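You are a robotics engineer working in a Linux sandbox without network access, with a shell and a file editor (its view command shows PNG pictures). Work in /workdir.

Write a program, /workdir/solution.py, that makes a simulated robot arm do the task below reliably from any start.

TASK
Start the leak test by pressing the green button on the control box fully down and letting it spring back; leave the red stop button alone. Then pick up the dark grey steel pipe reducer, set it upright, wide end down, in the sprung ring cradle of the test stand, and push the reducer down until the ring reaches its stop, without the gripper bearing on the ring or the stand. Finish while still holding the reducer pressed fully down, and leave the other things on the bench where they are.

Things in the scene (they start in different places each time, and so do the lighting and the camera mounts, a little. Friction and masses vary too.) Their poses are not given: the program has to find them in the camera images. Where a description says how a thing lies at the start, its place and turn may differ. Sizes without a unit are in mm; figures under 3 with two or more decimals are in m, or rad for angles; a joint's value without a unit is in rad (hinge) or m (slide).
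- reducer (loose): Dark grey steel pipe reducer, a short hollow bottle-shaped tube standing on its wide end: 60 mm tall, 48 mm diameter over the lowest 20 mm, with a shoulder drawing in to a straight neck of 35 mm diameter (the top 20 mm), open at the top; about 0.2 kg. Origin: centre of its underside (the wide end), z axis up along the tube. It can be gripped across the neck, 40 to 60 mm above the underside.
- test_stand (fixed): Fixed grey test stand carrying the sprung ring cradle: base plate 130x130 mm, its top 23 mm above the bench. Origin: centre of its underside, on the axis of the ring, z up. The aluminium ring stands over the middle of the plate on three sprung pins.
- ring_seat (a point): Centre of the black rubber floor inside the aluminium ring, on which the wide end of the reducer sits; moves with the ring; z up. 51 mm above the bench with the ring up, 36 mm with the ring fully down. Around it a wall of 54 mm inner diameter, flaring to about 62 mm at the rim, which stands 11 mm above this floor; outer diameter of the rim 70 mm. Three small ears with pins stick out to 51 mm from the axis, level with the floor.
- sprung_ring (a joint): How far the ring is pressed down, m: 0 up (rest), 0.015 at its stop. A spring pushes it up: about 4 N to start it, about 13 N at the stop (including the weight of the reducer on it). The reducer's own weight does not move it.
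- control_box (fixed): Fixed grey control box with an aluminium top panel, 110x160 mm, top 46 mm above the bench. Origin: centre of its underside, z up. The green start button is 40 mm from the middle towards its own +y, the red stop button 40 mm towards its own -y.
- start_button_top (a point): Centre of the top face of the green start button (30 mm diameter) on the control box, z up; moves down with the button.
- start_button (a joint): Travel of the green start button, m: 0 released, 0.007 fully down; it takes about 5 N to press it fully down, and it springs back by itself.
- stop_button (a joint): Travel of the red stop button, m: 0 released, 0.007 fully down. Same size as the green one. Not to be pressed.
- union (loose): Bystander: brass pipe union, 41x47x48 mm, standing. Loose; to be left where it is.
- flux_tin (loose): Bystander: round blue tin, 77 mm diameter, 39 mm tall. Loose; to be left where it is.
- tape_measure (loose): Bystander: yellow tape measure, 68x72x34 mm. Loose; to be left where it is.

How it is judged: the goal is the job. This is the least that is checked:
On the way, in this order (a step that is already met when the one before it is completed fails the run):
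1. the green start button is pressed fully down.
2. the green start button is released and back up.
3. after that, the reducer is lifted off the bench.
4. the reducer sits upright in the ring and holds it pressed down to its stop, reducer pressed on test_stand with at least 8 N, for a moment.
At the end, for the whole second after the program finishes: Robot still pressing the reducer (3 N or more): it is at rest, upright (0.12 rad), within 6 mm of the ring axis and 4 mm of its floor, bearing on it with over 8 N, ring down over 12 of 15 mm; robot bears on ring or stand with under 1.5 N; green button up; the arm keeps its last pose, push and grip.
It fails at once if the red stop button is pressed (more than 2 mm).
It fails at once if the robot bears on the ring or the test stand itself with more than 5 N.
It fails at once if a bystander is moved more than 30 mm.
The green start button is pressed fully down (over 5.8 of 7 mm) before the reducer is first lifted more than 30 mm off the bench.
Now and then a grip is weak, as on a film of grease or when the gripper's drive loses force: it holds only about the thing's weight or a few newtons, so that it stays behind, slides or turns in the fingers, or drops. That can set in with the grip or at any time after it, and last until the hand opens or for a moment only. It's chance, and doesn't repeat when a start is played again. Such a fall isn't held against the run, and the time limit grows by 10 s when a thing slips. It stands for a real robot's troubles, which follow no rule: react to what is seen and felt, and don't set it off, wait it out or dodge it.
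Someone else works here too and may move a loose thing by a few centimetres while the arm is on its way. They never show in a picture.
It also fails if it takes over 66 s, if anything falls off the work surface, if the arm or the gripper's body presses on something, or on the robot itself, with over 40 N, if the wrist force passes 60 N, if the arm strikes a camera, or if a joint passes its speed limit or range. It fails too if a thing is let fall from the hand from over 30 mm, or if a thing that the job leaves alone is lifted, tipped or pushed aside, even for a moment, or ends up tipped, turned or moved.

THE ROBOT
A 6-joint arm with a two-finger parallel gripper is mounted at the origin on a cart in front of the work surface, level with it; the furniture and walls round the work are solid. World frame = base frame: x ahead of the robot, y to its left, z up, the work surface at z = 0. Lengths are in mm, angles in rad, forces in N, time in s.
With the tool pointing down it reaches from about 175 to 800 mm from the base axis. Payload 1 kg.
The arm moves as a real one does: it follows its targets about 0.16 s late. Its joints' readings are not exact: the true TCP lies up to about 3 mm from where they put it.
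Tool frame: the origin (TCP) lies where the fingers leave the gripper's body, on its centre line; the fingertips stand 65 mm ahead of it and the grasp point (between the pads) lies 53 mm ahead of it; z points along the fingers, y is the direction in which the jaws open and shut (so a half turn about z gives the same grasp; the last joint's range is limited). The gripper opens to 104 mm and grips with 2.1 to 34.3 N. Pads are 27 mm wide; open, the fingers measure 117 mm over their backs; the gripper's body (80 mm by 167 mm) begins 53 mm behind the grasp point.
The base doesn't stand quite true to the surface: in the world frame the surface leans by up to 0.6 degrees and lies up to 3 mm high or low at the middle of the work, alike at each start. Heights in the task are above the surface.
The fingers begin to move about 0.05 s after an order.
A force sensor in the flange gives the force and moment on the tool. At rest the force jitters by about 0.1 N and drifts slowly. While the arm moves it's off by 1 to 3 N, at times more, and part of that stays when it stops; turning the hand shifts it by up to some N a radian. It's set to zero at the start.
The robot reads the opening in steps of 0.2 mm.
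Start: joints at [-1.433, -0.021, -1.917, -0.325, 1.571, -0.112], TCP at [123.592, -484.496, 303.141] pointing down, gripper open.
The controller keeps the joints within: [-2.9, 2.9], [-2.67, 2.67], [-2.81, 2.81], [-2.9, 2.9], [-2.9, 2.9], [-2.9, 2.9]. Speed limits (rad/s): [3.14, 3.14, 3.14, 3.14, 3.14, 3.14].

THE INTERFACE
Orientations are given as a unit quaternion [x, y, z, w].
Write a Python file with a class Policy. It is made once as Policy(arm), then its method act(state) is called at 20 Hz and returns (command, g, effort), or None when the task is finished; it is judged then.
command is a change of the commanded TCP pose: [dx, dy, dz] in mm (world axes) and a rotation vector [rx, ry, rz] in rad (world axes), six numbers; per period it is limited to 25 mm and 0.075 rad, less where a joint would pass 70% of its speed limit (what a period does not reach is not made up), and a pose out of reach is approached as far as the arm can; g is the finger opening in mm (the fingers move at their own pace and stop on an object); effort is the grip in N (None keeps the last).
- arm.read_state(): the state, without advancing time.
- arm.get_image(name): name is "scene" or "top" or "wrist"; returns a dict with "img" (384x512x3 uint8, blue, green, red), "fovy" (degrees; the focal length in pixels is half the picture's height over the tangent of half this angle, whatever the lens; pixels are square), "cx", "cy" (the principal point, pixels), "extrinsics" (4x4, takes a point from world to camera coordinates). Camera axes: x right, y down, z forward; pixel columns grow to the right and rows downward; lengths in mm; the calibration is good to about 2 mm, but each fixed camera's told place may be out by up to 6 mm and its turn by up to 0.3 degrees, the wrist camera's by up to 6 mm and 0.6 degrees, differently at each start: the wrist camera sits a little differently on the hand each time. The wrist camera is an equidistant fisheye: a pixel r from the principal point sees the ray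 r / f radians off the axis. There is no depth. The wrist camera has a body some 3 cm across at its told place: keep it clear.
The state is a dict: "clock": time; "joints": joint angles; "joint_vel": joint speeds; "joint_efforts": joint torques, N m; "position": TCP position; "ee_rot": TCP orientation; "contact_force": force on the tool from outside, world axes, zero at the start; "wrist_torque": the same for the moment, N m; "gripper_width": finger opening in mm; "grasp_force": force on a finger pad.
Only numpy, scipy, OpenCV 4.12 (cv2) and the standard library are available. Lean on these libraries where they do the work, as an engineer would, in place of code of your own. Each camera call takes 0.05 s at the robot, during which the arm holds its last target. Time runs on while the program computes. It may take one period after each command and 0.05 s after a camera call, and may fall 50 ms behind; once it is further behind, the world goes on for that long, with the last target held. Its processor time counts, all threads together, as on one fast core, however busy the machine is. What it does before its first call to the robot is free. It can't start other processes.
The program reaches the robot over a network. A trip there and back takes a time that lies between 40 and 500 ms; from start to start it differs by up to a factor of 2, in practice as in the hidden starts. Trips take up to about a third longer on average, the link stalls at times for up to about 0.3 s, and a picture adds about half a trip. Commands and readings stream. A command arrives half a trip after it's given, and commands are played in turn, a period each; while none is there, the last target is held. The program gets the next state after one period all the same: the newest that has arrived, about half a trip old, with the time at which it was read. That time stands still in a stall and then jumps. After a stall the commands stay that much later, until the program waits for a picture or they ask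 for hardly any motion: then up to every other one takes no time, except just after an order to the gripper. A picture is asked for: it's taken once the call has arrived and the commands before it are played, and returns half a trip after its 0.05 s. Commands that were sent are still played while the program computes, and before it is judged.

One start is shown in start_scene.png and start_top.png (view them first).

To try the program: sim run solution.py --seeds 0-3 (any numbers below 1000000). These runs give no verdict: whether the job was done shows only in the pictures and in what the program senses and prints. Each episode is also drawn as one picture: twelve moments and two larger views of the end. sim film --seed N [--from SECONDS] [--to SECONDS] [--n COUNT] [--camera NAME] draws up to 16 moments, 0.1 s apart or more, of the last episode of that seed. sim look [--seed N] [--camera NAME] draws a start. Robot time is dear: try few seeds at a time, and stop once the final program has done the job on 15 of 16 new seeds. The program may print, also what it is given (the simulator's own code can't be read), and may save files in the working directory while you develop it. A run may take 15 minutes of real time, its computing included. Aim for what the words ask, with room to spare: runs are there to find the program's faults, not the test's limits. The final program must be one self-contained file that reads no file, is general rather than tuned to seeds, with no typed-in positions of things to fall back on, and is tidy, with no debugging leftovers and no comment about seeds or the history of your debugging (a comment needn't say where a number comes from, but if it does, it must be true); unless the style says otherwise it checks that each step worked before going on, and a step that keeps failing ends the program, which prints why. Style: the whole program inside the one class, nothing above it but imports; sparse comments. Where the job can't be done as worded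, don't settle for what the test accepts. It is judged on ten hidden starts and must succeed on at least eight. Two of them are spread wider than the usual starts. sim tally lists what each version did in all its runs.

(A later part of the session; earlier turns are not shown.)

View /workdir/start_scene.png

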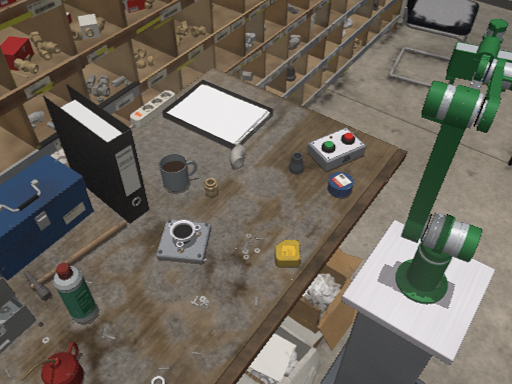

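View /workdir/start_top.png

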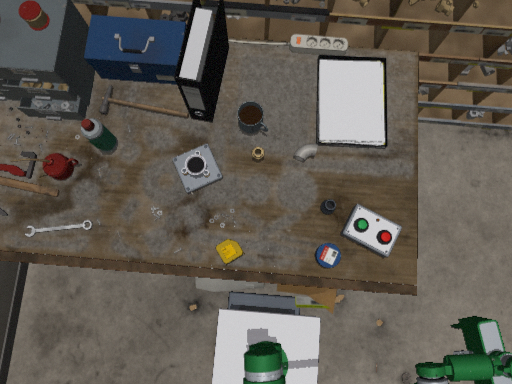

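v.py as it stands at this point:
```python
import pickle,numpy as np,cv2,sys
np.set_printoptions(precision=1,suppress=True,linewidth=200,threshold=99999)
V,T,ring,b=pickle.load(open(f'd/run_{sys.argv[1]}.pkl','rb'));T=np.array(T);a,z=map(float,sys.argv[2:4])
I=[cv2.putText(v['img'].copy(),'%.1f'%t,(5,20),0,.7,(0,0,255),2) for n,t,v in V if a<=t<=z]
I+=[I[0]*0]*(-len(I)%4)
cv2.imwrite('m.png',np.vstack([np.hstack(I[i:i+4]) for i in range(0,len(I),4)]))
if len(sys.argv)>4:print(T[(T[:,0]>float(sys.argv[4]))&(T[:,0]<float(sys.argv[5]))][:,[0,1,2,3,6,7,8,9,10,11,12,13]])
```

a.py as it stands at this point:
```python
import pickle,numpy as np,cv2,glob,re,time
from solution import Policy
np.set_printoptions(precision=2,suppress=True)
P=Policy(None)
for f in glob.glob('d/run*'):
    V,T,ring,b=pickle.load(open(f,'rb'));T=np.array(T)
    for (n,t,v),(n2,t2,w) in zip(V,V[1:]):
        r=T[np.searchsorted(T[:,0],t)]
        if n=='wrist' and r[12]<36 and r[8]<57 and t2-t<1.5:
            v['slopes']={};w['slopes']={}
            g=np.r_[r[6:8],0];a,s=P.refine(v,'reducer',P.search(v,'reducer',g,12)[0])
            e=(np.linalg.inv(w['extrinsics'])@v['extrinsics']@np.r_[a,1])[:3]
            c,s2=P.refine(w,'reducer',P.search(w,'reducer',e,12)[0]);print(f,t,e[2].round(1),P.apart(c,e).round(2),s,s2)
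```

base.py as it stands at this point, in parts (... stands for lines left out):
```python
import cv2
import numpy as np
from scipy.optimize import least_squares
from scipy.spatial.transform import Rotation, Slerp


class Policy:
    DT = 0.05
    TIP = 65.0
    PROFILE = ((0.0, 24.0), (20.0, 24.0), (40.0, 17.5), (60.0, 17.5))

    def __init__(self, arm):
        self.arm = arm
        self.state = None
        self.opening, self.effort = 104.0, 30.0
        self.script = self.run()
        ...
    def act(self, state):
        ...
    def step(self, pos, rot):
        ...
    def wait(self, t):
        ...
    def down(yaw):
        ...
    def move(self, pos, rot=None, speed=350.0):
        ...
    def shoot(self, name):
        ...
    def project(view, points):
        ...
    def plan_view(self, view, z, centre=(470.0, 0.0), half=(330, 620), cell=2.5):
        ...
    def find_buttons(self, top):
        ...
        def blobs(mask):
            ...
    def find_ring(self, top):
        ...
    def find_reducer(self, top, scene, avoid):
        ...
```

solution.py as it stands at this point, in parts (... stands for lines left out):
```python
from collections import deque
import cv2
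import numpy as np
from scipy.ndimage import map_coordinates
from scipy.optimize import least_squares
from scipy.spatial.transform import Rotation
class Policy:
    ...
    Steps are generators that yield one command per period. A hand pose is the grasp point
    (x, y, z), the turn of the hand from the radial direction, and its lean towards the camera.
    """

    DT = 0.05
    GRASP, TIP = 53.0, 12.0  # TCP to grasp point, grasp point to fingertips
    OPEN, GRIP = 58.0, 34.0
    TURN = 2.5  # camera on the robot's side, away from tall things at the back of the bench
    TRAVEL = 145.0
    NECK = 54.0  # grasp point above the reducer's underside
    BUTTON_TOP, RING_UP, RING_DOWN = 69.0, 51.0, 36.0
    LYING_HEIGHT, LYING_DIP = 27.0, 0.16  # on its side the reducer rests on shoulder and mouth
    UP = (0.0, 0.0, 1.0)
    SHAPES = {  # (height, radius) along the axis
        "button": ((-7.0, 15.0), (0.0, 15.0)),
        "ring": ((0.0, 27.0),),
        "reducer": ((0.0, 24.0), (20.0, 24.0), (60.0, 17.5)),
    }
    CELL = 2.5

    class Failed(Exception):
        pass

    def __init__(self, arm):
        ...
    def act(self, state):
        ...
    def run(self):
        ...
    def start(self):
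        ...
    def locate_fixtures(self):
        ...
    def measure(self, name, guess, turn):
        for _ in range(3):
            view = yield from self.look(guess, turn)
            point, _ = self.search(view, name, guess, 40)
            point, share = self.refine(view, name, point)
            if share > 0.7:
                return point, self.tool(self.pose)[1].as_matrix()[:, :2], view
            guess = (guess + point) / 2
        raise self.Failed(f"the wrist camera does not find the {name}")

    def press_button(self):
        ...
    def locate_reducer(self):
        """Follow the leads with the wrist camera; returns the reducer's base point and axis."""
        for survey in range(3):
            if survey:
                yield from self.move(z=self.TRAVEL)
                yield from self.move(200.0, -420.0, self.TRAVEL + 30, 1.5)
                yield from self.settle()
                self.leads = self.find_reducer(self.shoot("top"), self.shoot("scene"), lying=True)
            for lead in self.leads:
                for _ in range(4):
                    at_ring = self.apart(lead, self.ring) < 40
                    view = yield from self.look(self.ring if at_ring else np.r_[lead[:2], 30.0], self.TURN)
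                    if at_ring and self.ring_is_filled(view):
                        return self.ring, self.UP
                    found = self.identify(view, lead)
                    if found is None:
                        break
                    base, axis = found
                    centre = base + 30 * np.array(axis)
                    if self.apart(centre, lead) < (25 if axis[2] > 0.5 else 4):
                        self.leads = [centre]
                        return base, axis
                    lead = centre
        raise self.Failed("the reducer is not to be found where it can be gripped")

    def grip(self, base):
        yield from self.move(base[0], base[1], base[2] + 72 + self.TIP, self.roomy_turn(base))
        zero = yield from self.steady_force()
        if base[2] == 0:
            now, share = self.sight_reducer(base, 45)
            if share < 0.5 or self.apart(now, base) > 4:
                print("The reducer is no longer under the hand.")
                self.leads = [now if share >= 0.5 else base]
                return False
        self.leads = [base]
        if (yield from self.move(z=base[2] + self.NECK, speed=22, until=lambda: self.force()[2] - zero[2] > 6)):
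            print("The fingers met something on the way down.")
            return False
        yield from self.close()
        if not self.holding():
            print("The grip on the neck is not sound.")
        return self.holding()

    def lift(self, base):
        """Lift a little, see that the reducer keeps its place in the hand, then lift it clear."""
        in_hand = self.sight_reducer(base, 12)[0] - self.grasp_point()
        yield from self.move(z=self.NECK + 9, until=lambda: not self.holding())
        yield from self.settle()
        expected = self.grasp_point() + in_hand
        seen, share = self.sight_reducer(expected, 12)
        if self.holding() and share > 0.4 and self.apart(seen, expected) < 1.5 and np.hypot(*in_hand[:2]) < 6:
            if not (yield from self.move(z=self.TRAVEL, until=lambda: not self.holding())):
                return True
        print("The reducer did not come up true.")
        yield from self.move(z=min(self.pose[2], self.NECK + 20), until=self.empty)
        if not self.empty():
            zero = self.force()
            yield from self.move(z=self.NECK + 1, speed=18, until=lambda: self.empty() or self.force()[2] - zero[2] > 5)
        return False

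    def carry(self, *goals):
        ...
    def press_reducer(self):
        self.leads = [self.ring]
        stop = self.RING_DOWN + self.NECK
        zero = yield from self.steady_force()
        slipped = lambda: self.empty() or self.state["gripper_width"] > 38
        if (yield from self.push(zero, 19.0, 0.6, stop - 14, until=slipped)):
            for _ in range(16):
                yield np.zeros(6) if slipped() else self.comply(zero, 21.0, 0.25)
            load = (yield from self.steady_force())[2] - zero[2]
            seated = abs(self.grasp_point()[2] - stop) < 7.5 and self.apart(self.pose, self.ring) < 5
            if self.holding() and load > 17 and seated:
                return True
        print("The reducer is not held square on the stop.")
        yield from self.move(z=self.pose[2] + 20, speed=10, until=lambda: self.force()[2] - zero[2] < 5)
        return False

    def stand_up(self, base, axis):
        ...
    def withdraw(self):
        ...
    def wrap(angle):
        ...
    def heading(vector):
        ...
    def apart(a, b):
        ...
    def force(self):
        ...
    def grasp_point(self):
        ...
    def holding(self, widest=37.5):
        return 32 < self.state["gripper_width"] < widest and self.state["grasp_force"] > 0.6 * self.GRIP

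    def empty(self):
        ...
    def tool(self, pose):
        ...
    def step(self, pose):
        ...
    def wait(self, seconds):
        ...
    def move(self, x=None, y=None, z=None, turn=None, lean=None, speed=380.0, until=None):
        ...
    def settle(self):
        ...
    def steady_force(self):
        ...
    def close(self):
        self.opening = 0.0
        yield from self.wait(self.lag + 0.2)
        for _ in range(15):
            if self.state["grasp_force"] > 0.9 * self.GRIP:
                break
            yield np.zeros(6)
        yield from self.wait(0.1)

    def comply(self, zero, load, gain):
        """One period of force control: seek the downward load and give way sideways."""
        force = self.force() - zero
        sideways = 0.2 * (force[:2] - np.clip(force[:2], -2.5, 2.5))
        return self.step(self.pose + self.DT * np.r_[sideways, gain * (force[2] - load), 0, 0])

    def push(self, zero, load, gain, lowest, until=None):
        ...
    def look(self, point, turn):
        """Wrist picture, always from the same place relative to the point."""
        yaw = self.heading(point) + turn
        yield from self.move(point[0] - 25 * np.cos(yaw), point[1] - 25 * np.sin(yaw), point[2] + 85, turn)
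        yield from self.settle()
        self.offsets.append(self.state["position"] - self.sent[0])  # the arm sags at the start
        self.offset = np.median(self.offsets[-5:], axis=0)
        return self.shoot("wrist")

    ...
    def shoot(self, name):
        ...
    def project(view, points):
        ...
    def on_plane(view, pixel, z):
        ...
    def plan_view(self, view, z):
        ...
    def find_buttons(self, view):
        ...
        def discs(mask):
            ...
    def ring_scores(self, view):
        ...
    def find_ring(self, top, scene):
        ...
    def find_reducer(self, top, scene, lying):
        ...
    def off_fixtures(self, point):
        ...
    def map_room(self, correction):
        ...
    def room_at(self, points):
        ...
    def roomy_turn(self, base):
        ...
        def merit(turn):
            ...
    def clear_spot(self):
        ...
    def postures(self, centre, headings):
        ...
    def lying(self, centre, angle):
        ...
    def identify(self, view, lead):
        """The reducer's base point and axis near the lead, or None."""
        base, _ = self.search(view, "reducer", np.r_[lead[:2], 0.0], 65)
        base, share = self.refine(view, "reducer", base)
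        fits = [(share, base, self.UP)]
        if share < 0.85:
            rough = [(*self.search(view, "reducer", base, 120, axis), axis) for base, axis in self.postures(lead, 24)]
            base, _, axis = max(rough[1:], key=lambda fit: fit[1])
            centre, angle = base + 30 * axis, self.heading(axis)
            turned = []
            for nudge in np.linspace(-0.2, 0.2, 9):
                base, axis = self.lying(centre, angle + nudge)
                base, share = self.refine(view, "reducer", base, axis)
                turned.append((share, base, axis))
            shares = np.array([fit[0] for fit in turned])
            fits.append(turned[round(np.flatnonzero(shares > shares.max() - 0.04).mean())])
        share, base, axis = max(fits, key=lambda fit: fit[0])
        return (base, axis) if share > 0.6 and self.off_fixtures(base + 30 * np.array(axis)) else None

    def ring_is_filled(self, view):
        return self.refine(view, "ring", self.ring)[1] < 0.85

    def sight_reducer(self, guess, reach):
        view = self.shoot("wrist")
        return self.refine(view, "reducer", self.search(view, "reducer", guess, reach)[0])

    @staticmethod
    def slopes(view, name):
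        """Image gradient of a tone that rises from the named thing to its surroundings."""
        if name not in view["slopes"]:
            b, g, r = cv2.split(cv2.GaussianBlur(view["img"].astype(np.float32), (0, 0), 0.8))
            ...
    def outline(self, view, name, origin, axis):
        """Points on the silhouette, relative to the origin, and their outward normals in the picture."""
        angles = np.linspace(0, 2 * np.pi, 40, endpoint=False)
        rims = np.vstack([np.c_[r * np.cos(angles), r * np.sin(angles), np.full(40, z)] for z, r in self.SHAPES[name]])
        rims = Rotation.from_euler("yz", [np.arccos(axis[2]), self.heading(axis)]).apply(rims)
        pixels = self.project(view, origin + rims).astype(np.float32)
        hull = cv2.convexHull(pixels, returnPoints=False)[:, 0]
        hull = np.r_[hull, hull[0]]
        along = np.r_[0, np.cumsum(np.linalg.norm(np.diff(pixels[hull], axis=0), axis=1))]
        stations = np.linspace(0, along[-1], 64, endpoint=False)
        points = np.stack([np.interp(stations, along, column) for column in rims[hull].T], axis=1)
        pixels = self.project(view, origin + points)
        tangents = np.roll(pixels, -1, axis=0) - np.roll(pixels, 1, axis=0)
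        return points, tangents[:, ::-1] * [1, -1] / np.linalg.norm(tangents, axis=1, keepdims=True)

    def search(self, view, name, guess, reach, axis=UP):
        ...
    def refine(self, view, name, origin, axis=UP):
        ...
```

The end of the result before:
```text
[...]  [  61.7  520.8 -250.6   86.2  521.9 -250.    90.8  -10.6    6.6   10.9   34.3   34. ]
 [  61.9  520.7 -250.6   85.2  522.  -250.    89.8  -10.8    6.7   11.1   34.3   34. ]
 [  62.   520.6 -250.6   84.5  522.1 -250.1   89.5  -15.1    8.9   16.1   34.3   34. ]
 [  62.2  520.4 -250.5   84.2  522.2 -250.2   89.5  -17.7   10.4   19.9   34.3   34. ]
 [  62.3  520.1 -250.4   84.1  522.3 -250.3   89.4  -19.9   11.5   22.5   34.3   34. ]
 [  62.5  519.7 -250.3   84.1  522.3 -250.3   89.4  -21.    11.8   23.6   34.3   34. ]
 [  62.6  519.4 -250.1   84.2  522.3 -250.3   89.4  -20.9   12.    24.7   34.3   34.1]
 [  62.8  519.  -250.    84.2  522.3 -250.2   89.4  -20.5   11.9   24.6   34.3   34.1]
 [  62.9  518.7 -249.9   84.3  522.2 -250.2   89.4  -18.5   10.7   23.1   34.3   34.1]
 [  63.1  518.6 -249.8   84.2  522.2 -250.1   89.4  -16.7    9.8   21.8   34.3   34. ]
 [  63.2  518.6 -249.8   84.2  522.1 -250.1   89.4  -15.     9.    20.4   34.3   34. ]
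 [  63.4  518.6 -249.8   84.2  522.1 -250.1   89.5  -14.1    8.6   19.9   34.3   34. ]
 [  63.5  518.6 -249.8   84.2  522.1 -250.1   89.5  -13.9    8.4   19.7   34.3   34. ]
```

```bash
cd /workdir; python3 - <<'E'
s=open('solution.py').read()
def rep(a,b):
    global s
    assert a in s,a
    s=s.replace(a,b)
rep("NECK = 54.0","NECK = 53.0")
rep("TURN = 2.5 ","TURN = 2.6 ")
rep("point[0] - 25 * np.cos(yaw), point[1] - 25 * np.sin(yaw)","point[0] - 10 * np.cos(yaw), point[1] - 10 * np.sin(yaw)")
a=s.index("        in_hand = ");b=s.index("            if not (yield from self.move(z=self.TRAVEL, until")
s=s[:a]+'''        before = self.shoot("wrist")
        gripped, _ = self.sight(before, "reducer", base, 12)
        yield from self.move(z=self.NECK + 9, until=lambda: not self.holding())
        yield from self.settle()
        after = self.shoot("wrist")
        expected = np.linalg.solve(after["extrinsics"], before["extrinsics"] @ np.r_[gripped, 1])[:3]
        seen, share = self.sight(after, "reducer", expected, 12)
        if self.holding() and share > 0.35 and self.apart(seen, expected) < 1.4 and self.apart(gripped, base) < 6:
'''+s[b:]
rep('''    def sight_reducer(self, guess, reach):
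        view = self.shoot("wrist")
        return self.refine(view, "reducer", self.search(view, "reducer", guess, reach)[0])
''','''    def sight(self, view, name, guess, reach):
        return self.refine(view, name, self.search(view, name, guess, reach)[0])
''')
rep("self.sight_reducer(base, 45)",'self.sight(self.shoot("wrist"), "reducer", base, 45)')
rep('''            point, _ = self.search(view, name, guess, 40)
            point, share = self.refine(view, name, point)
''','''            point, share = self.sight(view, name, guess, 40)
''')
rep('''        base, _ = self.search(view, "reducer", np.r_[lead[:2], 0.0], 65)
        base, share = self.refine(view, "reducer", base)
''','''        base, share = self.sight(view, "reducer", np.r_[lead[:2], 0.0], 65)
''')
rep("for _ in range(16):","for _ in range(26):")
rep("sideways = 0.2 *","sideways = 0.25 *")
rep("""            seated = abs(self.grasp_point()[2] - stop) < 7.5 and self.apart(self.pose, self.ring) < 5
            if self.holding() and load > 17 and seated:
""","""            hand = self.grasp_point()
            seated = abs(hand[2] - stop) < 7.5 and self.apart((hand + self.pose[:3]) / 2, self.ring) < 5
            if self.holding() and load > 16.5 and seated:
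""")
open('solution.py','w').write(s)
E
sed -i 's/sight_reducer/sight/; s/15-54/15-53/' hook.txt; cat solution.py hook.txt > dev.py; sim run dev.py --seeds 117,20,21,22 | grep -v 'identify\|carry'
```

```text
seed 117: ran (33.93 s, 0.17 s of it while the program computed)
  peaks (forces smoothed over 0.04 s; joint_speed as a share of its limit): {'wrist_N': 23.5, 'joint_speed': 0.41}; upsets: ['reducer was moved 29 mm at 6.7 s']
  printed:
    3.0 sight [ 523.6 -249.9   51. ] 1.00 @[ 507.2 -253.6  139.4]
    5.4 sight [ 520.2 -247.8   51. ] 1.00 @[ 529.5 -258.6  135.8]
    8.4 sight [626.3 347.1  69. ] 1.00 @[631.4 348.4 154.2]
    8.4 locate_fixtures None @[631.4 348.4 154.2] shift [ 0.9 -2.6 -0.7] lag 0.29
    10.1 steady_force [-7.3  0.4  0.3] @[626.9 347.1  92.4]
    12.8 push True @[627.1 347.1  71.2] dF [-6.2 -3.9  9.5]
    14.1 steady_force [-5.6  1.2  3.8] @[626.9 347.   73.9]
    14.9 steady_force [-6.9  1.3  0. ] @[626.2 346.8  91. ]
    15.4 press_button None @[626.7 347.  109.6]
    16.8 sight [644.6 147.2   0. ] 0.80 @[636.9 124.7 115.6]
    18.1 sight [645.2 147.6   0. ] 0.97 @[653.7 145.7 115. ]
    19.4 steady_force [-6.6  1.7  0.4] @[645.8 147.3  84.3]
    19.4 sight [644.6 147.7   0. ] 0.91 @[645.8 147.3  84.3]
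    22.1 grip True @[645.7 147.3  53.1]
    22.1 sight [644.1 147.2   0. ] 0.67 @[645.7 147.3  53.1]
    23.1 sight [643.3 146.7   7.7] 0.72 @[644.1 146.8  59. ]
    24.0 lift True @[646.1 147.2 101.7]
    26.4 steady_force [-6.8  4.  -1.7] @[ 521.6 -250.9  121.3]
    30.6 push True @[ 522.7 -251.8   92.3] dF [-10.1   5.2  19.3]
    32.5 steady_force [-11.    6.6  16. ] @[ 522.4 -251.6   92.2]
    32.5 press_reducer True @[ 522.4 -251.6   92.2] cmd [-2.9  0.8] off [ 1.5 -1.1  3.2] w 34.3
    Done: the reducer is held down on the stop.
    log 520_-250
seed 20: ran (32.11 s, 0.05 s of it while the program computed)
  peaks (forces smoothed over 0.04 s; joint_speed as a share of its limit): {'wrist_N': 22.05, 'joint_speed': 0.41}; upsets: ['reducer was moved 26 mm at 5.9 s']
  printed:
    2.8 sight [ 424.1 -191.6   69. ] 1.00 @[ 414.7 -202.   157.3]
    5.1 sight [ 425.8 -191.4   69. ] 1.00 @[ 430.2 -200.3  153.9]
    7.2 sight [440.7 229.1  51. ] 1.00 @[444.6 221.7 136.1]
    7.2 locate_fixtures None @[444.6 221.7 136.1] shift [0.4 1.1 0.3] lag 0.21
    9.8 steady_force [ 3.5 -6.9  0.7] @[ 425.6 -190.8   92.4]
    12.0 push True @[ 425.6 -190.9   75.2] dF [-7.   2.7  9.5]
    13.1 steady_force [ 3.5 -7.4  3.3] @[ 425.5 -190.8   78.3]
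    13.9 steady_force [ 3.  -6.9  0.1] @[ 425.  -190.5   91.6]
    14.4 press_button None @[ 425.5 -190.8  118.1]
    15.9 sight [530.7  80.9   0. ] 0.88 @[559.2  58.4 115.6]
    17.0 sight [531.   80.8   0. ] 0.98 @[540.6  76.5 115.1]
    18.2 steady_force [ 4.5 -5.1  0.5] @[531.7  80.9  84.3]
    18.2 sight [531.  81.   0.] 0.88 @[531.7  80.9  84.3]
    20.8 grip True @[531.6  80.8  53.2]
    20.8 sight [531.1  81.1   0. ] 0.66 @[531.6  80.8  53.2]
    21.6 sight [530.3  80.9   8. ] 0.64 @[530.4  80.4  60.4]
    22.4 lift True @[531.9  80.8 111.5]
    24.2 steady_force [ 5.1 -4.2 -1.4] @[441.5 228.5 121.2]
    28.9 push True @[443.7 230.   87.7] dF [-7.2 -2.5 19.7]
    30.7 steady_force [ 0.7 -5.2 17.5] @[443.6 229.9  87.7]
    30.7 press_reducer True @[443.6 229.9  87.7] cmd [-1.7 -0.1] off [ 2.9  0.8 -1.3] w 34.3
    Done: the reducer is held down on the stop.
    log 440_229
seed 21: ran (41.19 s, 0.33 s of it while the program computed)
  peaks (forces smoothed over 0.04 s; joint_speed as a share of its limit): {'wrist_N': 23.33, 'joint_speed': 0.42}
  printed:
    2.9 sight [ 484.8 -240.4   51. ] 0.84 @[ 482.  -241.   139.4]
    5.3 sight [ 485.1 -238.3   51. ] 0.91 @[ 490.9 -249.   135.9]
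    7.9 sight [434.2 284.8  69. ] 1.00 @[448.6 291.  154.1]
    7.9 locate_fixtures None @[448.6 291.  154.1] shift [ 1.5 -0.2 -0. ] lag 0.28
    9.6 steady_force [ 0.1 -1.4  0.9] @[434.8 284.5  92.2]
    12.2 push True @[434.9 284.5  71.1] dF [-6.5 -4.2  9.7]
    13.3 steady_force [ 0.3 -1.2  3.7] @[434.8 284.4  74. ]
    14.2 steady_force [ 0.6 -1.5  0.3] @[434.4 284.2  91.6]
    14.7 press_button None @[434.8 284.4 111.7]
    16.5 sight [542.7 -64.2   0. ] 0.81 @[554.8 -61.7 115.4]
    17.9 steady_force [-0.6 -1.1  0.5] @[543.3 -64.7  84.3]
    17.9 sight [544.3 -65.1   0. ] 0.77 @[543.3 -64.7  84.3]
    20.7 grip True @[543.4 -64.2  53.2]
    20.7 sight [544.3 -65.7   0. ] 0.66 @[543.4 -64.2  53.2]
    21.6 sight [541.3 -65.4   8. ] 0.62 @[541.9 -65.1  60.2]
    The reducer did not come up true.
    22.6 lift False @[544.  -64.8  59.6]
    24.9 sight [545.9 -65.4   0. ] 0.70 @[550.9 -70.9 115.4]
    26.4 steady_force [-0.9 -1.7  0.5] @[546.5 -65.7  84.3]
    26.4 sight [546.5 -66.2   0. ] 0.78 @[546.5 -65.7  84.3]
    29.1 grip True @[546.4 -65.7  53.1]
    29.1 sight [546.6 -66.8   0. ] 0.67 @[546.4 -65.7  53.1]
    30.0 sight [546.1 -66.8   8.1] 0.67 @[545.1 -65.6  60.2]
    30.9 lift True @[546.6 -65.8 102.8]
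    32.8 steady_force [-0.8 -1.2 -1.1] @[ 484.5 -239.6  121.3]
    37.9 push True @[ 485.1 -239.5   82.5] dF [-9.3  5.4 19.3]
    39.7 steady_force [-4.7  1.5 16.6] @[ 484.9 -239.4   82.5]
    39.7 press_reducer True @[ 484.9 -239.4   82.5] cmd [-2.9  1. ] off [ 1.  -0.2 -6.5] w 34.3
    Done: the reducer is held down on the stop.
    log 483_-239
seed 22: ran (32.99 s, 0.07 s of it while the program computed)
  peaks (forces smoothed over 0.04 s; joint_speed as a share of its limit): {'wrist_N': 21.56, 'joint_speed': 0.41}
  printed:
    3.0 sight [ 546.4 -233.2   69. ] 1.00 @[ 536.  -238.1  157.4]
    5.3 sight [ 548.9 -231.9   69. ] 1.00 @[ 552.6 -241.6  153.8]
    8.0 sight [567.2 317.   51. ] 0.98 @[577.5 316.8 136.2]
    8.0 locate_fixtures None @[577.5 316.8 136.2] shift [1.2 1.5 0.4] lag 0.23
    11.1 steady_force [1.3 1.3 1. ] @[ 547.5 -231.4   92.4]
    13.2 push True @[ 547.5 -231.5   75.8] dF [-8.1  4.1 10. ]
    14.3 steady_force [1.7 1.3 3.8] @[ 547.3 -231.4   78.8]
    15.1 steady_force [1.1 1.5 0. ] @[ 546.6 -231.    91.1]
    15.6 press_button None @[ 547.3 -231.5  116.2]
    17.1 sight [604.3  66.    0. ] 0.94 @[609.8  61.8 115.7]
    18.2 steady_force [0.8 2.  0.4] @[604.8  66.1  84.2]
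    18.2 sight [604.2  66.    0. ] 0.95 @[604.8  66.1  84.2]
    20.9 grip True @[604.7  66.   53.1]
    20.9 sight [604.1  65.9   0. ] 0.70 @[604.7  66.   53.1]
    21.8 sight [602.9  65.6   7.9] 0.67 @[603.4  65.7  60. ]
    22.6 lift True @[605.1  65.9 108.7]
    24.6 steady_force [ 0.1  2.3 -1.4] @[568.2 316.1 121.3]
    29.8 push True @[570.6 318.2  86.8] dF [-7.3 -4.5 19.2]
    31.6 steady_force [-3.7 -0.3 17.9] @[570.5 318.1  86.9]
    31.6 press_reducer True @[570.5 318.1  86.9] cmd [-1.6 -0.7] off [ 3.3  1.1 -2.1] w 34.3
    Done: the reducer is held down on the stop.
    log 567_316
seed 20 drawn, picture: /workdir/pics/film_21_20.png
seed 21 drawn, picture: /workdir/pics/film_21_21.png
seed 22 drawn, picture: /workdir/pics/film_21_22.png
seed 117 drawn, picture: /workdir/pics/film_21_117.png
4 run
```

```bash
cd /workdir; python3 v.py 483_-239 2 31 20.6 22 | cut -c1-110;  python3 v.py 483_-239 2 31 33 40 | awk 'NR%4==0'
```

View /workdir/m.png

View /workdir/pics/film_21_21.png

```text
[[ 20.6 542.7 -64.2  53.  543.4 -64.2  53.2  -1.   -1.9   0.8  34.3  34. ]
 [ 20.7 542.7 -64.2  54.6 543.4 -64.2  53.2  -1.   -1.6   0.8  34.3  34. ]
 [ 21.  542.7 -64.2  57.5 543.4 -64.2  53.1  -0.8  -1.7   1.3  34.3  34. ]
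 [ 21.1 542.7 -64.2  60.4 543.4 -64.2  53.1  -0.6  -1.7   1.3  34.3  34. ]
 [ 21.1 542.7 -64.2  62.  543.4 -64.2  53.1  -0.7  -1.6   1.3  34.3  34. ]
 [ 21.2 542.7 -64.2  62.  543.4 -64.2  53.1  -0.6  -1.7   1.1  34.3  34. ]
 [ 21.2 542.7 -64.2  62.  543.4 -64.2  53.1  -0.2  -1.7   1.7  34.3  34. ]
 [ 21.3 542.7 -64.2  62.  542.9 -64.1  53.1  -0.1  -2.2   0.8  34.3  34. ]
 [ 21.3 542.7 -64.2  62.  541.8 -64.2  53.4  -1.3  -1.8  -1.7  34.3  34. ]
 [ 21.4 542.7 -64.2  62.  541.6 -64.6  55.   -1.4  -1.9  -1.1  34.3  34. ]
 [ 21.4 542.7 -64.2  62.  541.4 -65.3  56.7  -1.3  -1.2  -1.1  34.3  34. ]
 [ 21.5 542.7 -64.2  62.  541.2 -65.6  57.9  -1.2  -1.1  -1.8  34.3  34. ]
 [ 21.5 542.7 -64.2  62.  541.3 -65.4  58.8  -1.2  -1.1  -1.3  34.3  34. ]
 [ 21.6 542.7 -64.2  62.  541.6 -65.2  59.6  -0.9  -1.7  -0.8  34.3  34. ]
 [ 21.6 542.7 -64.2  62.  541.9 -65.1  60.2  -1.1  -1.2  -1.3  34.3  34. ]
 [ 22.  542.7 -64.2  61.8 542.8 -65.1  61.7  -1.   -1.6  -1.4  34.1  34. ]]
 [  33.2  483.9 -239.2  115.6  484.4 -239.7  119.8   -0.7   -1.6   -1.    34.6   26.5]
 [  33.4  483.9 -239.2  113.2  484.3 -239.6  117.5   -1.1   -0.6   -1.3   34.6   26.5]
 [  33.6  483.9 -239.2  110.9  484.3 -239.6  115.1   -1.1   -1.1   -0.6   34.6   26.5]
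 [  33.8  483.9 -239.2  108.4  484.3 -239.6  112.7   -1.5   -1.1   -1.8   34.6   26.5]
 [  34.   483.9 -239.2  106.   484.3 -239.6  110.3   -1.8   -0.9   -1.2   34.6   26.5]
 [  34.2  483.9 -239.2  103.6  484.3 -239.6  107.9   -1.1   -0.8   -0.7   34.6   26.5]
 [  34.4  483.9 -239.2  101.3  484.7 -239.8  106.    -1.7   -1.5    0.5   34.6   26.5]
 [  34.6  483.9 -239.2   99.4  485.4 -240.2  104.8   -1.4   -1.3    3.3   34.6   26.5]
 [  34.8  483.9 -239.2   97.5  485.2 -239.9  102.    -0.4   -1.1    3.4   34.6   26.5]
 [  35.   483.9 -239.2   95.7  484.8 -239.4   99.3   -1.    -1.4    3.1   34.6   26.5]
 [  35.2  483.9 -239.2   93.8  484.7 -239.1   97.2   -1.1   -1.5    3.3   34.3   34. ]
 [  35.4  483.9 -239.2   92.   484.7 -239.2   95.5   -1.2   -1.     4.2   34.3   34. ]
 [  35.6  483.9 -239.2   90.3  484.7 -239.2   93.7   -2.5   -0.2    5.4   34.3   34. ]
 [  35.8  483.9 -239.2   88.8  484.8 -239.2   92.1   -3.1   -0.1    6.4   34.3   34. ]
 [  36.   483.9 -239.2   87.4  484.8 -239.2   90.6   -3.8    0.5    7.1   34.3   34. ]
 [  36.2  483.8 -239.2   86.   484.8 -239.3   89.3   -4.4    1.     8.2   34.3   34. ]
 [  36.4  483.8 -239.2   84.8  484.9 -239.3   88.1   -4.9    1.3    8.7   34.3   34. ]
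 [  36.6  483.7 -239.2   83.7  484.9 -239.3   86.9   -5.1    1.5   10.1   34.3   34. ]
 [  36.8  483.6 -239.2   82.7  484.9 -239.3   85.9   -5.5    1.2   10.4   34.3   34. ]
 [  37.   483.5 -239.2   81.7  484.9 -239.3   85.    -5.2    1.3   11.1   34.3   34. ]
 [  37.2  483.3 -239.2   80.8  484.9 -239.3   84.2   -5.4    1.3   11.7   34.3   34. ]
 [  37.4  483.2 -239.2   79.9  484.9 -239.4   83.4   -6.2    1.6   11.8   34.3   34. ]
 [  37.6  483.1 -239.2   79.1  484.9 -239.4   82.6   -6.3    1.3   11.9   34.3   34. ]
 [  37.8  482.8 -239.1   78.7  485.  -239.5   82.5   -9.2    3.6   16.5   34.3   34. ]
 [  38.   482.5 -238.9   78.6  485.1 -239.5   82.5  -10.9    4.9   19.6   34.3   34. ]
 [  38.2  482.1 -238.8   78.6  485.1 -239.5   82.5  -10.8    4.9   20.2   34.3   34. ]
 [  38.4  481.7 -238.6   78.6  485.1 -239.5   82.5  -10.3    5.1   20.9   34.3   34. ]
 [  38.6  481.4 -238.4   78.7  485.  -239.5   82.5   -9.     4.1   19.7   34.3   34. ]
 [  38.8  481.2 -238.3   78.6  485.  -239.4   82.5   -6.8    2.9   17.7   34.3   34. ]
 [  39.   481.1 -238.3   78.5  484.9 -239.4   82.5   -5.3    1.8   16.7   34.3   34. ]
 [  39.2  481.  -238.2   78.3  484.9 -239.4   82.5   -4.5    1.5   16.4   34.3   34. ]
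 [  39.4  481.  -238.2   78.3  484.9 -239.4   82.5   -4.8    1.5   16.6   34.3   34. ]
 [  39.6  481.  -238.2   78.3  484.9 -239.4   82.5   -4.7    1.6   16.6   34.3   34. ]
```

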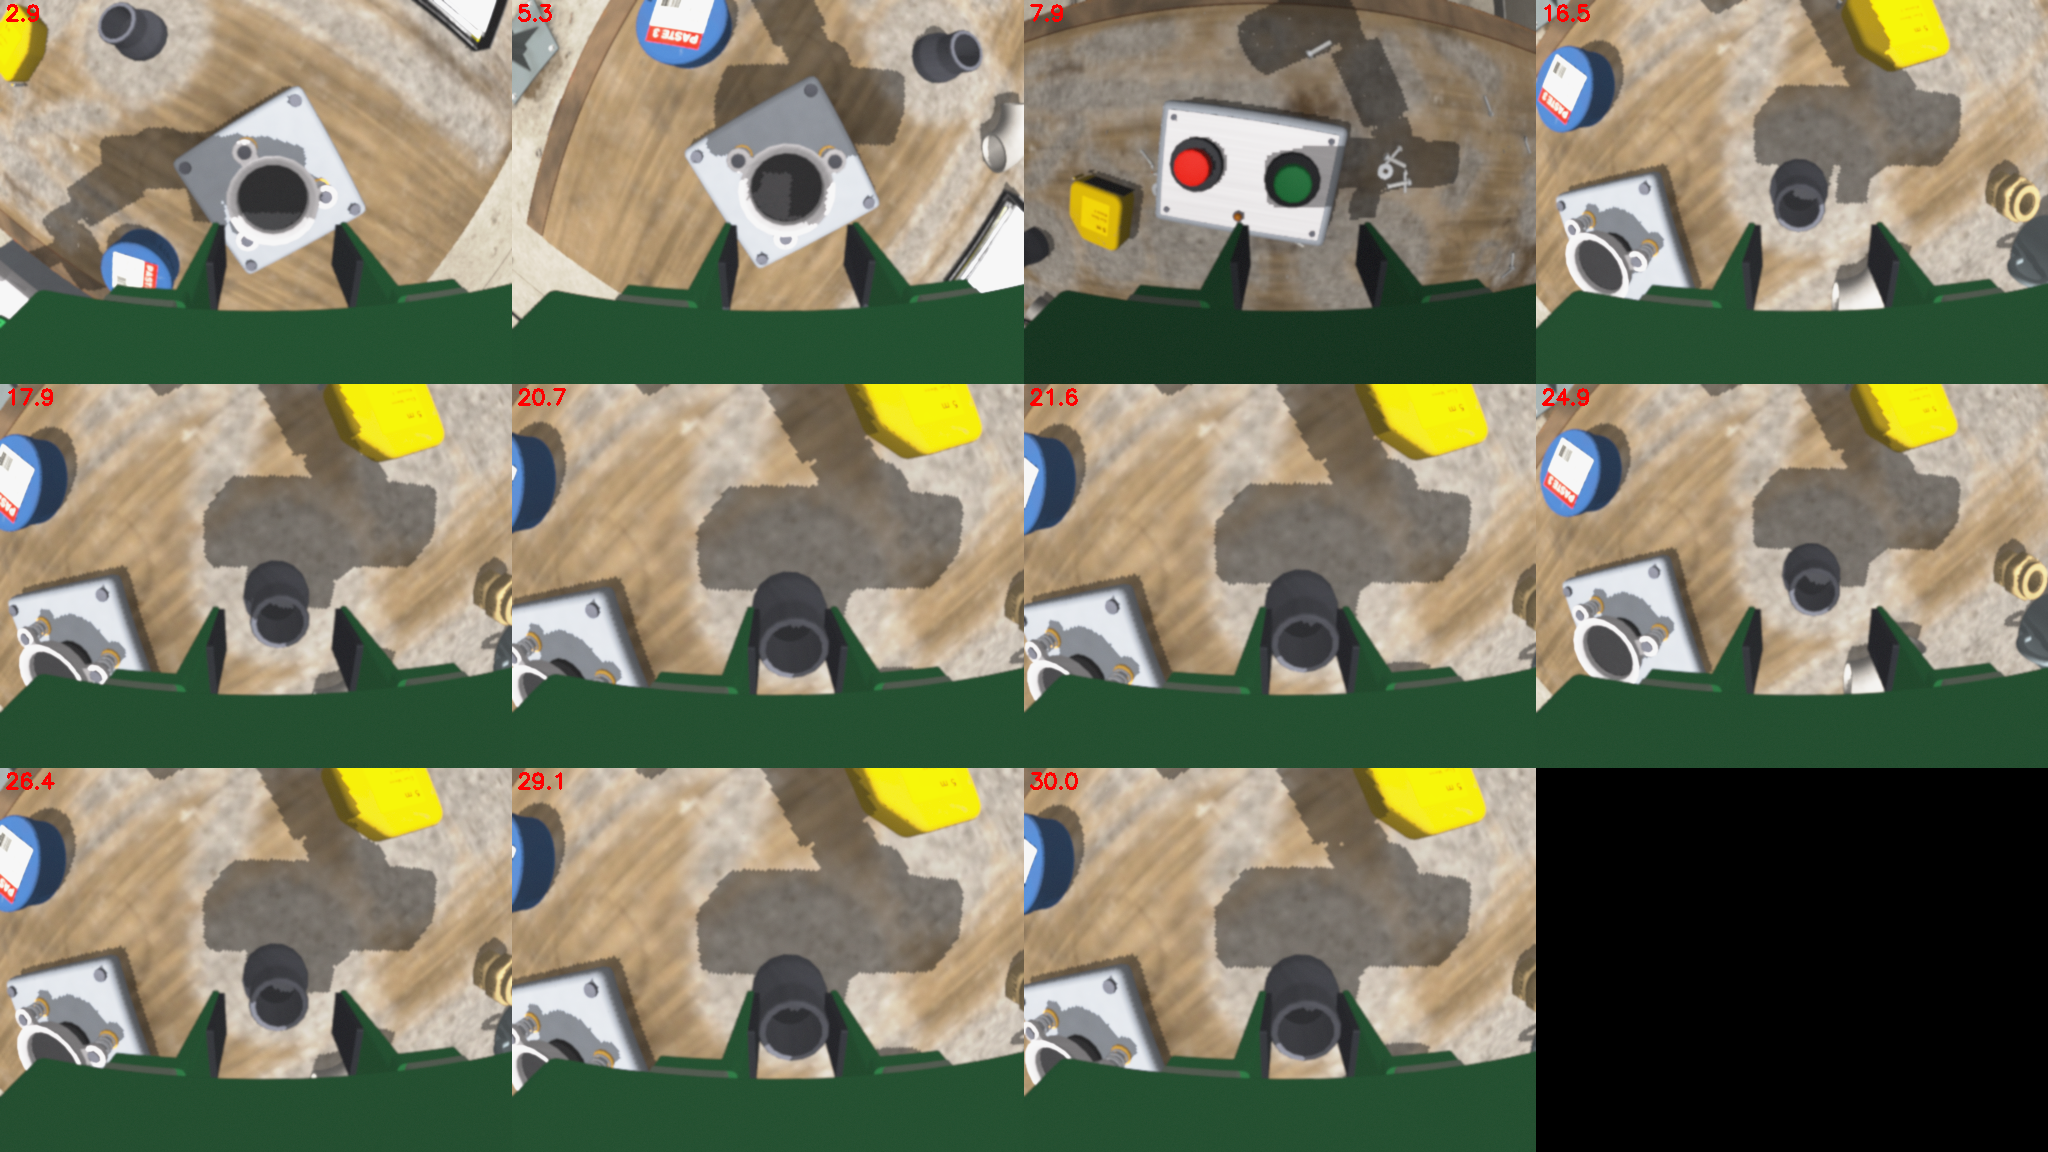

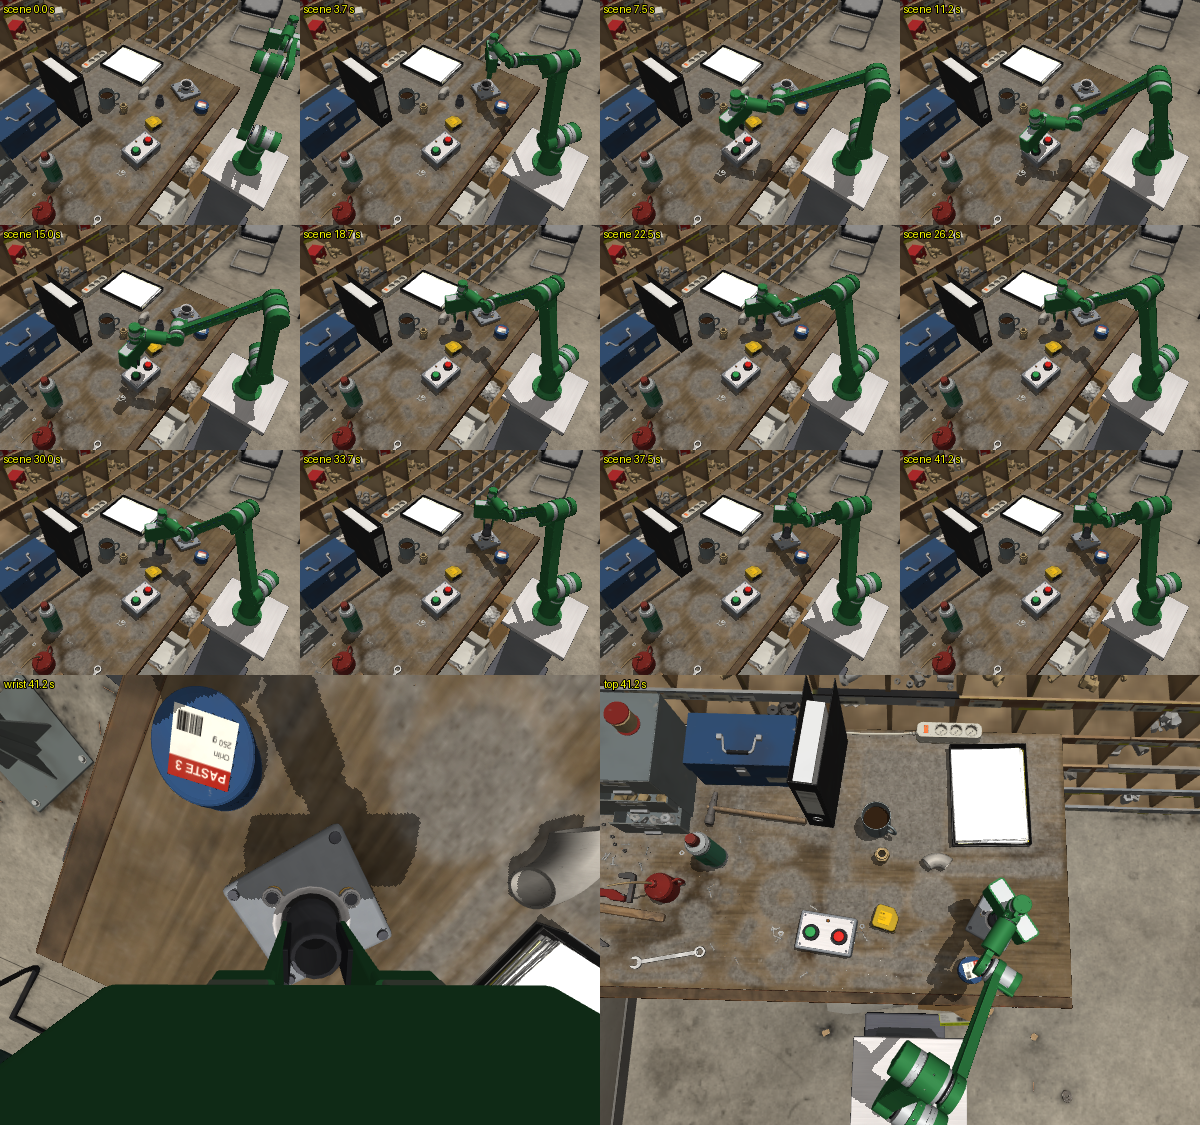

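```bash
cd /workdir; cat > a.py <<'E'
import pickle,numpy as np,cv2,glob,re,time
from solution import Policy
np.set_printoptions(precision=2,suppress=True)
P=Policy(None);I=[]
for f in glob.glob('d/run*'):
    V,T,ring,b=pickle.load(open(f,'rb'));T=np.array(T)
    for k,(n,t,v) in enumerate(V):
        r=T[np.searchsorted(T[:,0],t)]
        if n!='wrist':continue
        v['slopes']={}
        if abs(r[3]-136)<1 and P.apart(r[1:3],ring)<45 and (k>2):
            print('RING',f,t,'filled' if t>20 else 'empty',round(P.sight(v,'ring',ring,10)[1],2),round(P.refine(v,'ring',ring)[1],2),round(P.refine(v,'reducer',ring)[1],2))
        if abs(r[3]-115)<1:
            g=np.r_[r[1:3],0];o,s=P.sight(v,'reducer',g,65)
            ro=[(*P.search(v,'reducer',bb,120,a),a) for bb,a in P.postures(g,24)]
            bb,sc,a=max(ro[1:],key=lambda x:x[1]);print('   ',f,t,'up %.2f %.2f lying %.2f %.2f'%(s,ro[0][1],P.refine(v,'reducer',bb,a)[1],sc))
            if s<0.83:
                uv=P.project(v,o+P.outline(v,'reducer',o,P.UP)[0]);c=uv.mean(0).astype(int)-50
                im=cv2.resize(v['img'][c[1]:c[1]+100,c[0]:c[0]+100],None,fx=4,fy=4,interpolation=cv2.INTER_CUBIC)
                for m in uv:cv2.circle(im,tuple(((m-c)*4+1.5).astype(int).tolist()),1,(0,255,255),-1)
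                if im.shape==(400,400,3):I.append(im)
I+=[I[0]*0]*(-len(I)%4)
cv2.imwrite('m.png',np.vstack([np.hstack(I[i:i+4]) for i in range(0,len(I),4)]))
E
python3 a.py | sort
```

View /workdir/m.png

```text
    d/run_440_229.pkl 15.8667 up 0.88 0.37 lying 0.39 0.44
    d/run_445_-294.pkl 30.1917 up 0.39 0.34 lying 0.55 0.54
    d/run_445_-294.pkl 31.05 up 0.41 0.32 lying 0.53 0.52
    d/run_497_371.pkl 16.5 up 1.00 0.52 lying 0.28 0.37
    d/run_497_371.pkl 25.875 up 0.88 0.49 lying 0.33 0.40
    d/run_520_-250.pkl 16.75 up 0.81 0.48 lying 0.33 0.40
    d/run_582_277.pkl 16.7083 up 0.92 0.71 lying 0.31 0.38
    d/run_582_277.pkl 32.775 up 0.98 0.57 lying 0.30 0.50
    d/run_630_339.pkl 25.425 up 0.84 0.53 lying 0.47 0.43
RING d/run_398_-353.pkl 4.6417 empty 1.0 1.0 0.39
RING d/run_418_-355.pkl 28.6333 filled 0.72 0.72 0.77
RING d/run_418_-355.pkl 4.725 empty 1.0 1.0 0.77
RING d/run_418_-355.pkl 41.0 filled 0.7 0.73 0.77
RING d/run_440_229.pkl 7.15 empty 1.0 1.0 0.44
RING d/run_445_-294.pkl 4.7917 empty 0.89 0.88 0.44
RING d/run_483_-239.pkl 5.2917 empty 0.91 0.91 0.53
RING d/run_487_178.pkl 7.05 empty 1.0 1.0 0.59
RING d/run_497_371.pkl 8.0083 empty 1.0 1.0 0.69
RING d/run_520_-250.pkl 5.4333 empty 1.0 1.0 0.45
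RING d/run_566_-320.pkl 4.9917 empty 1.0 1.0 0.47
RING d/run_567_316.pkl 7.9583 empty 0.98 0.97 0.59
RING d/run_582_277.pkl 7.4167 empty 0.92 0.92 0.7
RING d/run_630_339.pkl 7.8333 empty 1.0 1.0 0.47
RING d/run_667_223.pkl 27.375 filled 0.7 0.7 0.8
RING d/run_667_223.pkl 7.5 empty 1.0 1.0 0.55
```

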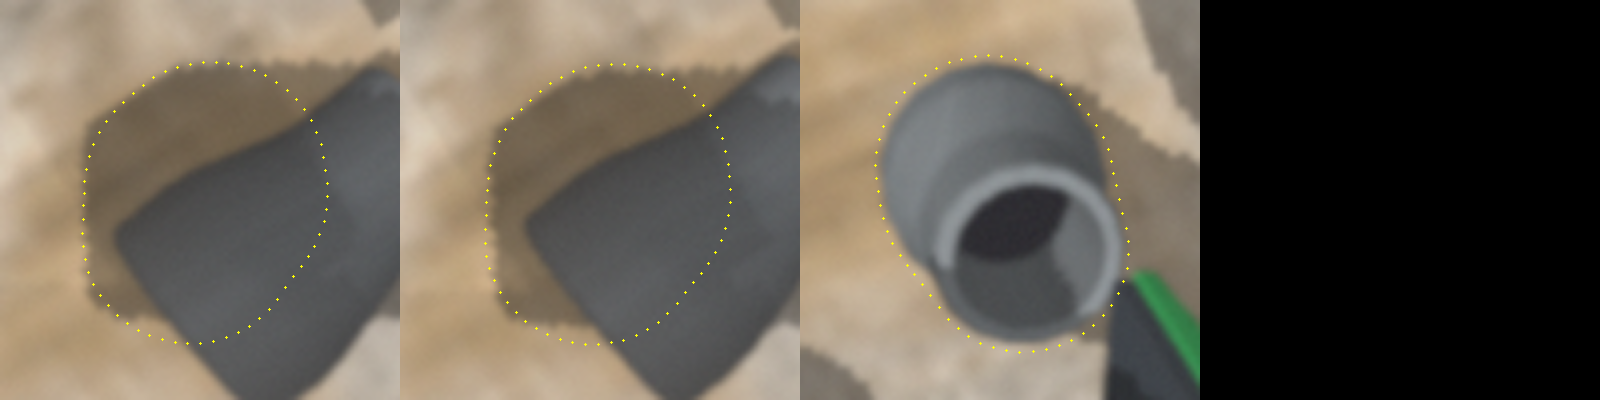

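```bash
cd /workdir; python3 - <<'E'
s=open('solution.py').read()
def rep(a,b):
    global s
    assert a in s,a
    s=s.replace(a,b)
rep("(20.0, 24.0), (60.0, 17.5)","(20.0, 24.0), (40.0, 17.5), (60.0, 17.5)")
a=s.index("        rims = Rotation.from_euler");b=s.index("        tangents = ")
s=s[:a]+'''        tilt = Rotation.from_euler("yz", [np.arccos(axis[2]), self.heading(axis)])
        pixels = self.project(view, origin + tilt.apply(rims)).astype(np.float32)
        hull = cv2.convexHull(pixels, returnPoints=False)[:, 0]
        hull = np.r_[hull, hull[0]]
        along = np.r_[0, np.cumsum(np.linalg.norm(np.diff(pixels[hull], axis=0), axis=1))]
        stations = np.linspace(0, along[-1], 64, endpoint=False)
        points = np.stack([np.interp(stations, along, column) for column in rims[hull].T], axis=1)
        if axis[2] < 0.5:  # seen from the side, the hull bridges the waist
            radii = np.interp(points[:, 2], *np.transpose(self.SHAPES[name]))
            points[:, :2] *= np.minimum(1, radii / (np.hypot(*points[:, :2].T) + 1e-9))[:, None]
        points = tilt.apply(points)
        pixels = self.project(view, origin + points)
'''+s[b:]
rep("[1] < 0.85","[1] < 0.8")
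rep("lying=True)\n","lying=True) + [self.ring]\n")
rep("""            print("The grip on the neck is not sound.")
""","""            print("The grip on the neck is not sound.")
            if base[2] > 0 and self.empty():
                self.leads = []
""")
rep("> 0.6 * self.GRIP","> 0.9 * self.GRIP")
rep("self.comply(zero, 21.0, 0.25)","self.comply(zero, 22.0, 0.3)")
rep("if share > 0.6 and self.off","if share > 0.55 and self.off")
rep("if share > 0.7:","if share > 0.62:")
open('solution.py','w').write(s)
E
cat > a.py <<'E'
import pickle,numpy as np,cv2,glob,re,time
from solution import Policy
np.set_printoptions(precision=2,suppress=True)
P=Policy(None);I=[]
for f in glob.glob('d/run*'):
    V,T,P.ring,P.buttons=pickle.load(open(f,'rb'));T=np.array(T)
    for k,(n,t,v) in enumerate(V):
        r=T[np.searchsorted(T[:,0],t)-1]
        if n!='wrist':continue
        v['slopes']={}
        if abs(r[3]-115)<.5:
            g=np.r_[r[1:3],0];o,s=P.sight(v,'reducer',g,65)
            ro=[(*P.search(v,'reducer',bb,120,a),a) for bb,a in P.postures(g,24)]
            bb,sc,a=max(ro[1:],key=lambda x:x[1]);t0=time.time();id=P.identify(v,g)
            print(f,t,'up %.2f lying %.2f'%(s,P.refine(v,'reducer',bb,a)[1]),id and (id[1],P.refine(v,'reducer',*id)[1]),round(time.time()-t0,2))
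            if s<0.8 and id:
                uv=P.project(v,id[0]+P.outline(v,'reducer',*id)[0]);c=np.maximum(uv.mean(0).astype(int)-60,0)
                im=cv2.resize(v['img'][c[1]:c[1]+120,c[0]:c[0]+120],None,fx=4,fy=4,interpolation=cv2.INTER_CUBIC)
                for m in uv:cv2.circle(im,tuple(((m-c)*4+1.5).astype(int).tolist()),1,(0,255,255),-1)
                I.append(im)
I+=[I[0]*0]*(-len(I)%4)
cv2.imwrite('m.png',np.vstack([np.hstack(I[i:i+4]) for i in range(0,len(I),4)]))
E
python3 a.py | sort
```

View /workdir/m.png

```text
d/run_398_-353.pkl 16.675 up 1.00 lying 0.33 ((0.0, 0.0, 1.0), np.float64(1.0)) 0.06
d/run_418_-355.pkl 16.55 up 0.92 lying 0.31 ((0.0, 0.0, 1.0), np.float64(0.921875)) 0.05
d/run_440_229.pkl 15.8667 up 0.88 lying 0.44 ((0.0, 0.0, 1.0), np.float64(0.875)) 0.05
d/run_440_229.pkl 17.0333 up 1.00 lying 0.39 ((0.0, 0.0, 1.0), np.float64(1.0)) 0.05
d/run_445_-294.pkl 16.4167 up 1.00 lying 0.30 ((0.0, 0.0, 1.0), np.float64(1.0)) 0.05
d/run_445_-294.pkl 23.775 up 0.42 lying 0.56 (array([-0.1 ,  0.98, -0.16]), np.float64(0.953125)) 0.59
d/run_445_-294.pkl 30.1917 up 0.44 lying 0.44 (array([-0.1 ,  0.98, -0.16]), np.float64(1.0)) 0.5
d/run_445_-294.pkl 31.05 up 0.42 lying 0.53 (array([-0.1 ,  0.98, -0.16]), np.float64(1.0)) 0.48
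d/run_445_-294.pkl 47.9083 up 0.97 lying 0.45 ((0.0, 0.0, 1.0), np.float64(0.96875)) 0.04
d/run_483_-239.pkl 16.475 up 0.84 lying 0.28 ((0.0, 0.0, 1.0), np.float64(0.84375)) 0.57
d/run_483_-239.pkl 24.9083 up 0.75 lying 0.36 ((0.0, 0.0, 1.0), np.float64(0.75)) 0.55
d/run_487_178.pkl 15.4917 up 1.00 lying 0.27 ((0.0, 0.0, 1.0), np.float64(1.0)) 0.05
d/run_497_371.pkl 16.5 up 1.00 lying 0.31 ((0.0, 0.0, 1.0), np.float64(1.0)) 0.05
d/run_497_371.pkl 17.5917 up 1.00 lying 0.27 ((0.0, 0.0, 1.0), np.float64(1.0)) 0.05
d/run_497_371.pkl 25.875 up 0.88 lying 0.34 ((0.0, 0.0, 1.0), np.float64(0.875)) 0.06
d/run_497_371.pkl 27.5167 up 0.98 lying 0.39 ((0.0, 0.0, 1.0), np.float64(0.984375)) 0.05
d/run_520_-250.pkl 16.75 up 0.83 lying 0.31 ((0.0, 0.0, 1.0), np.float64(0.8125)) 0.47
d/run_520_-250.pkl 18.075 up 0.98 lying 0.31 ((0.0, 0.0, 1.0), np.float64(0.984375)) 0.05
d/run_566_-320.pkl 15.6667 up 1.00 lying 0.45 ((0.0, 0.0, 1.0), np.float64(1.0)) 0.05
d/run_567_316.pkl 17.05 up 0.94 lying 0.27 ((0.0, 0.0, 1.0), np.float64(0.953125)) 0.05
d/run_582_277.pkl 16.7083 up 0.91 lying 0.42 ((0.0, 0.0, 1.0), np.float64(0.90625)) 0.05
d/run_582_277.pkl 17.65 up 1.00 lying 0.41 ((0.0, 0.0, 1.0), np.float64(1.0)) 0.05
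d/run_582_277.pkl 25.2167 up 0.94 lying 0.31 ((0.0, 0.0, 1.0), np.float64(0.953125)) 0.05
d/run_582_277.pkl 32.775 up 0.98 lying 0.44 ((0.0, 0.0, 1.0), np.float64(0.984375)) 0.06
d/run_582_277.pkl 33.8167 up 0.98 lying 0.48 ((0.0, 0.0, 1.0), np.float64(0.984375)) 0.05
d/run_630_339.pkl 17.2583 up 0.81 lying 0.31 ((0.0, 0.0, 1.0), np.float64(0.765625)) 0.53
d/run_630_339.pkl 25.425 up 0.83 lying 0.48 ((0.0, 0.0, 1.0), np.float64(0.84375)) 0.51
d/run_630_339.pkl 26.6833 up 0.94 lying 0.41 ((0.0, 0.0, 1.0), np.float64(0.9375)) 0.05
d/run_667_223.pkl 16.275 up 0.86 lying 0.23 ((0.0, 0.0, 1.0), np.float64(0.875)) 0.06
```

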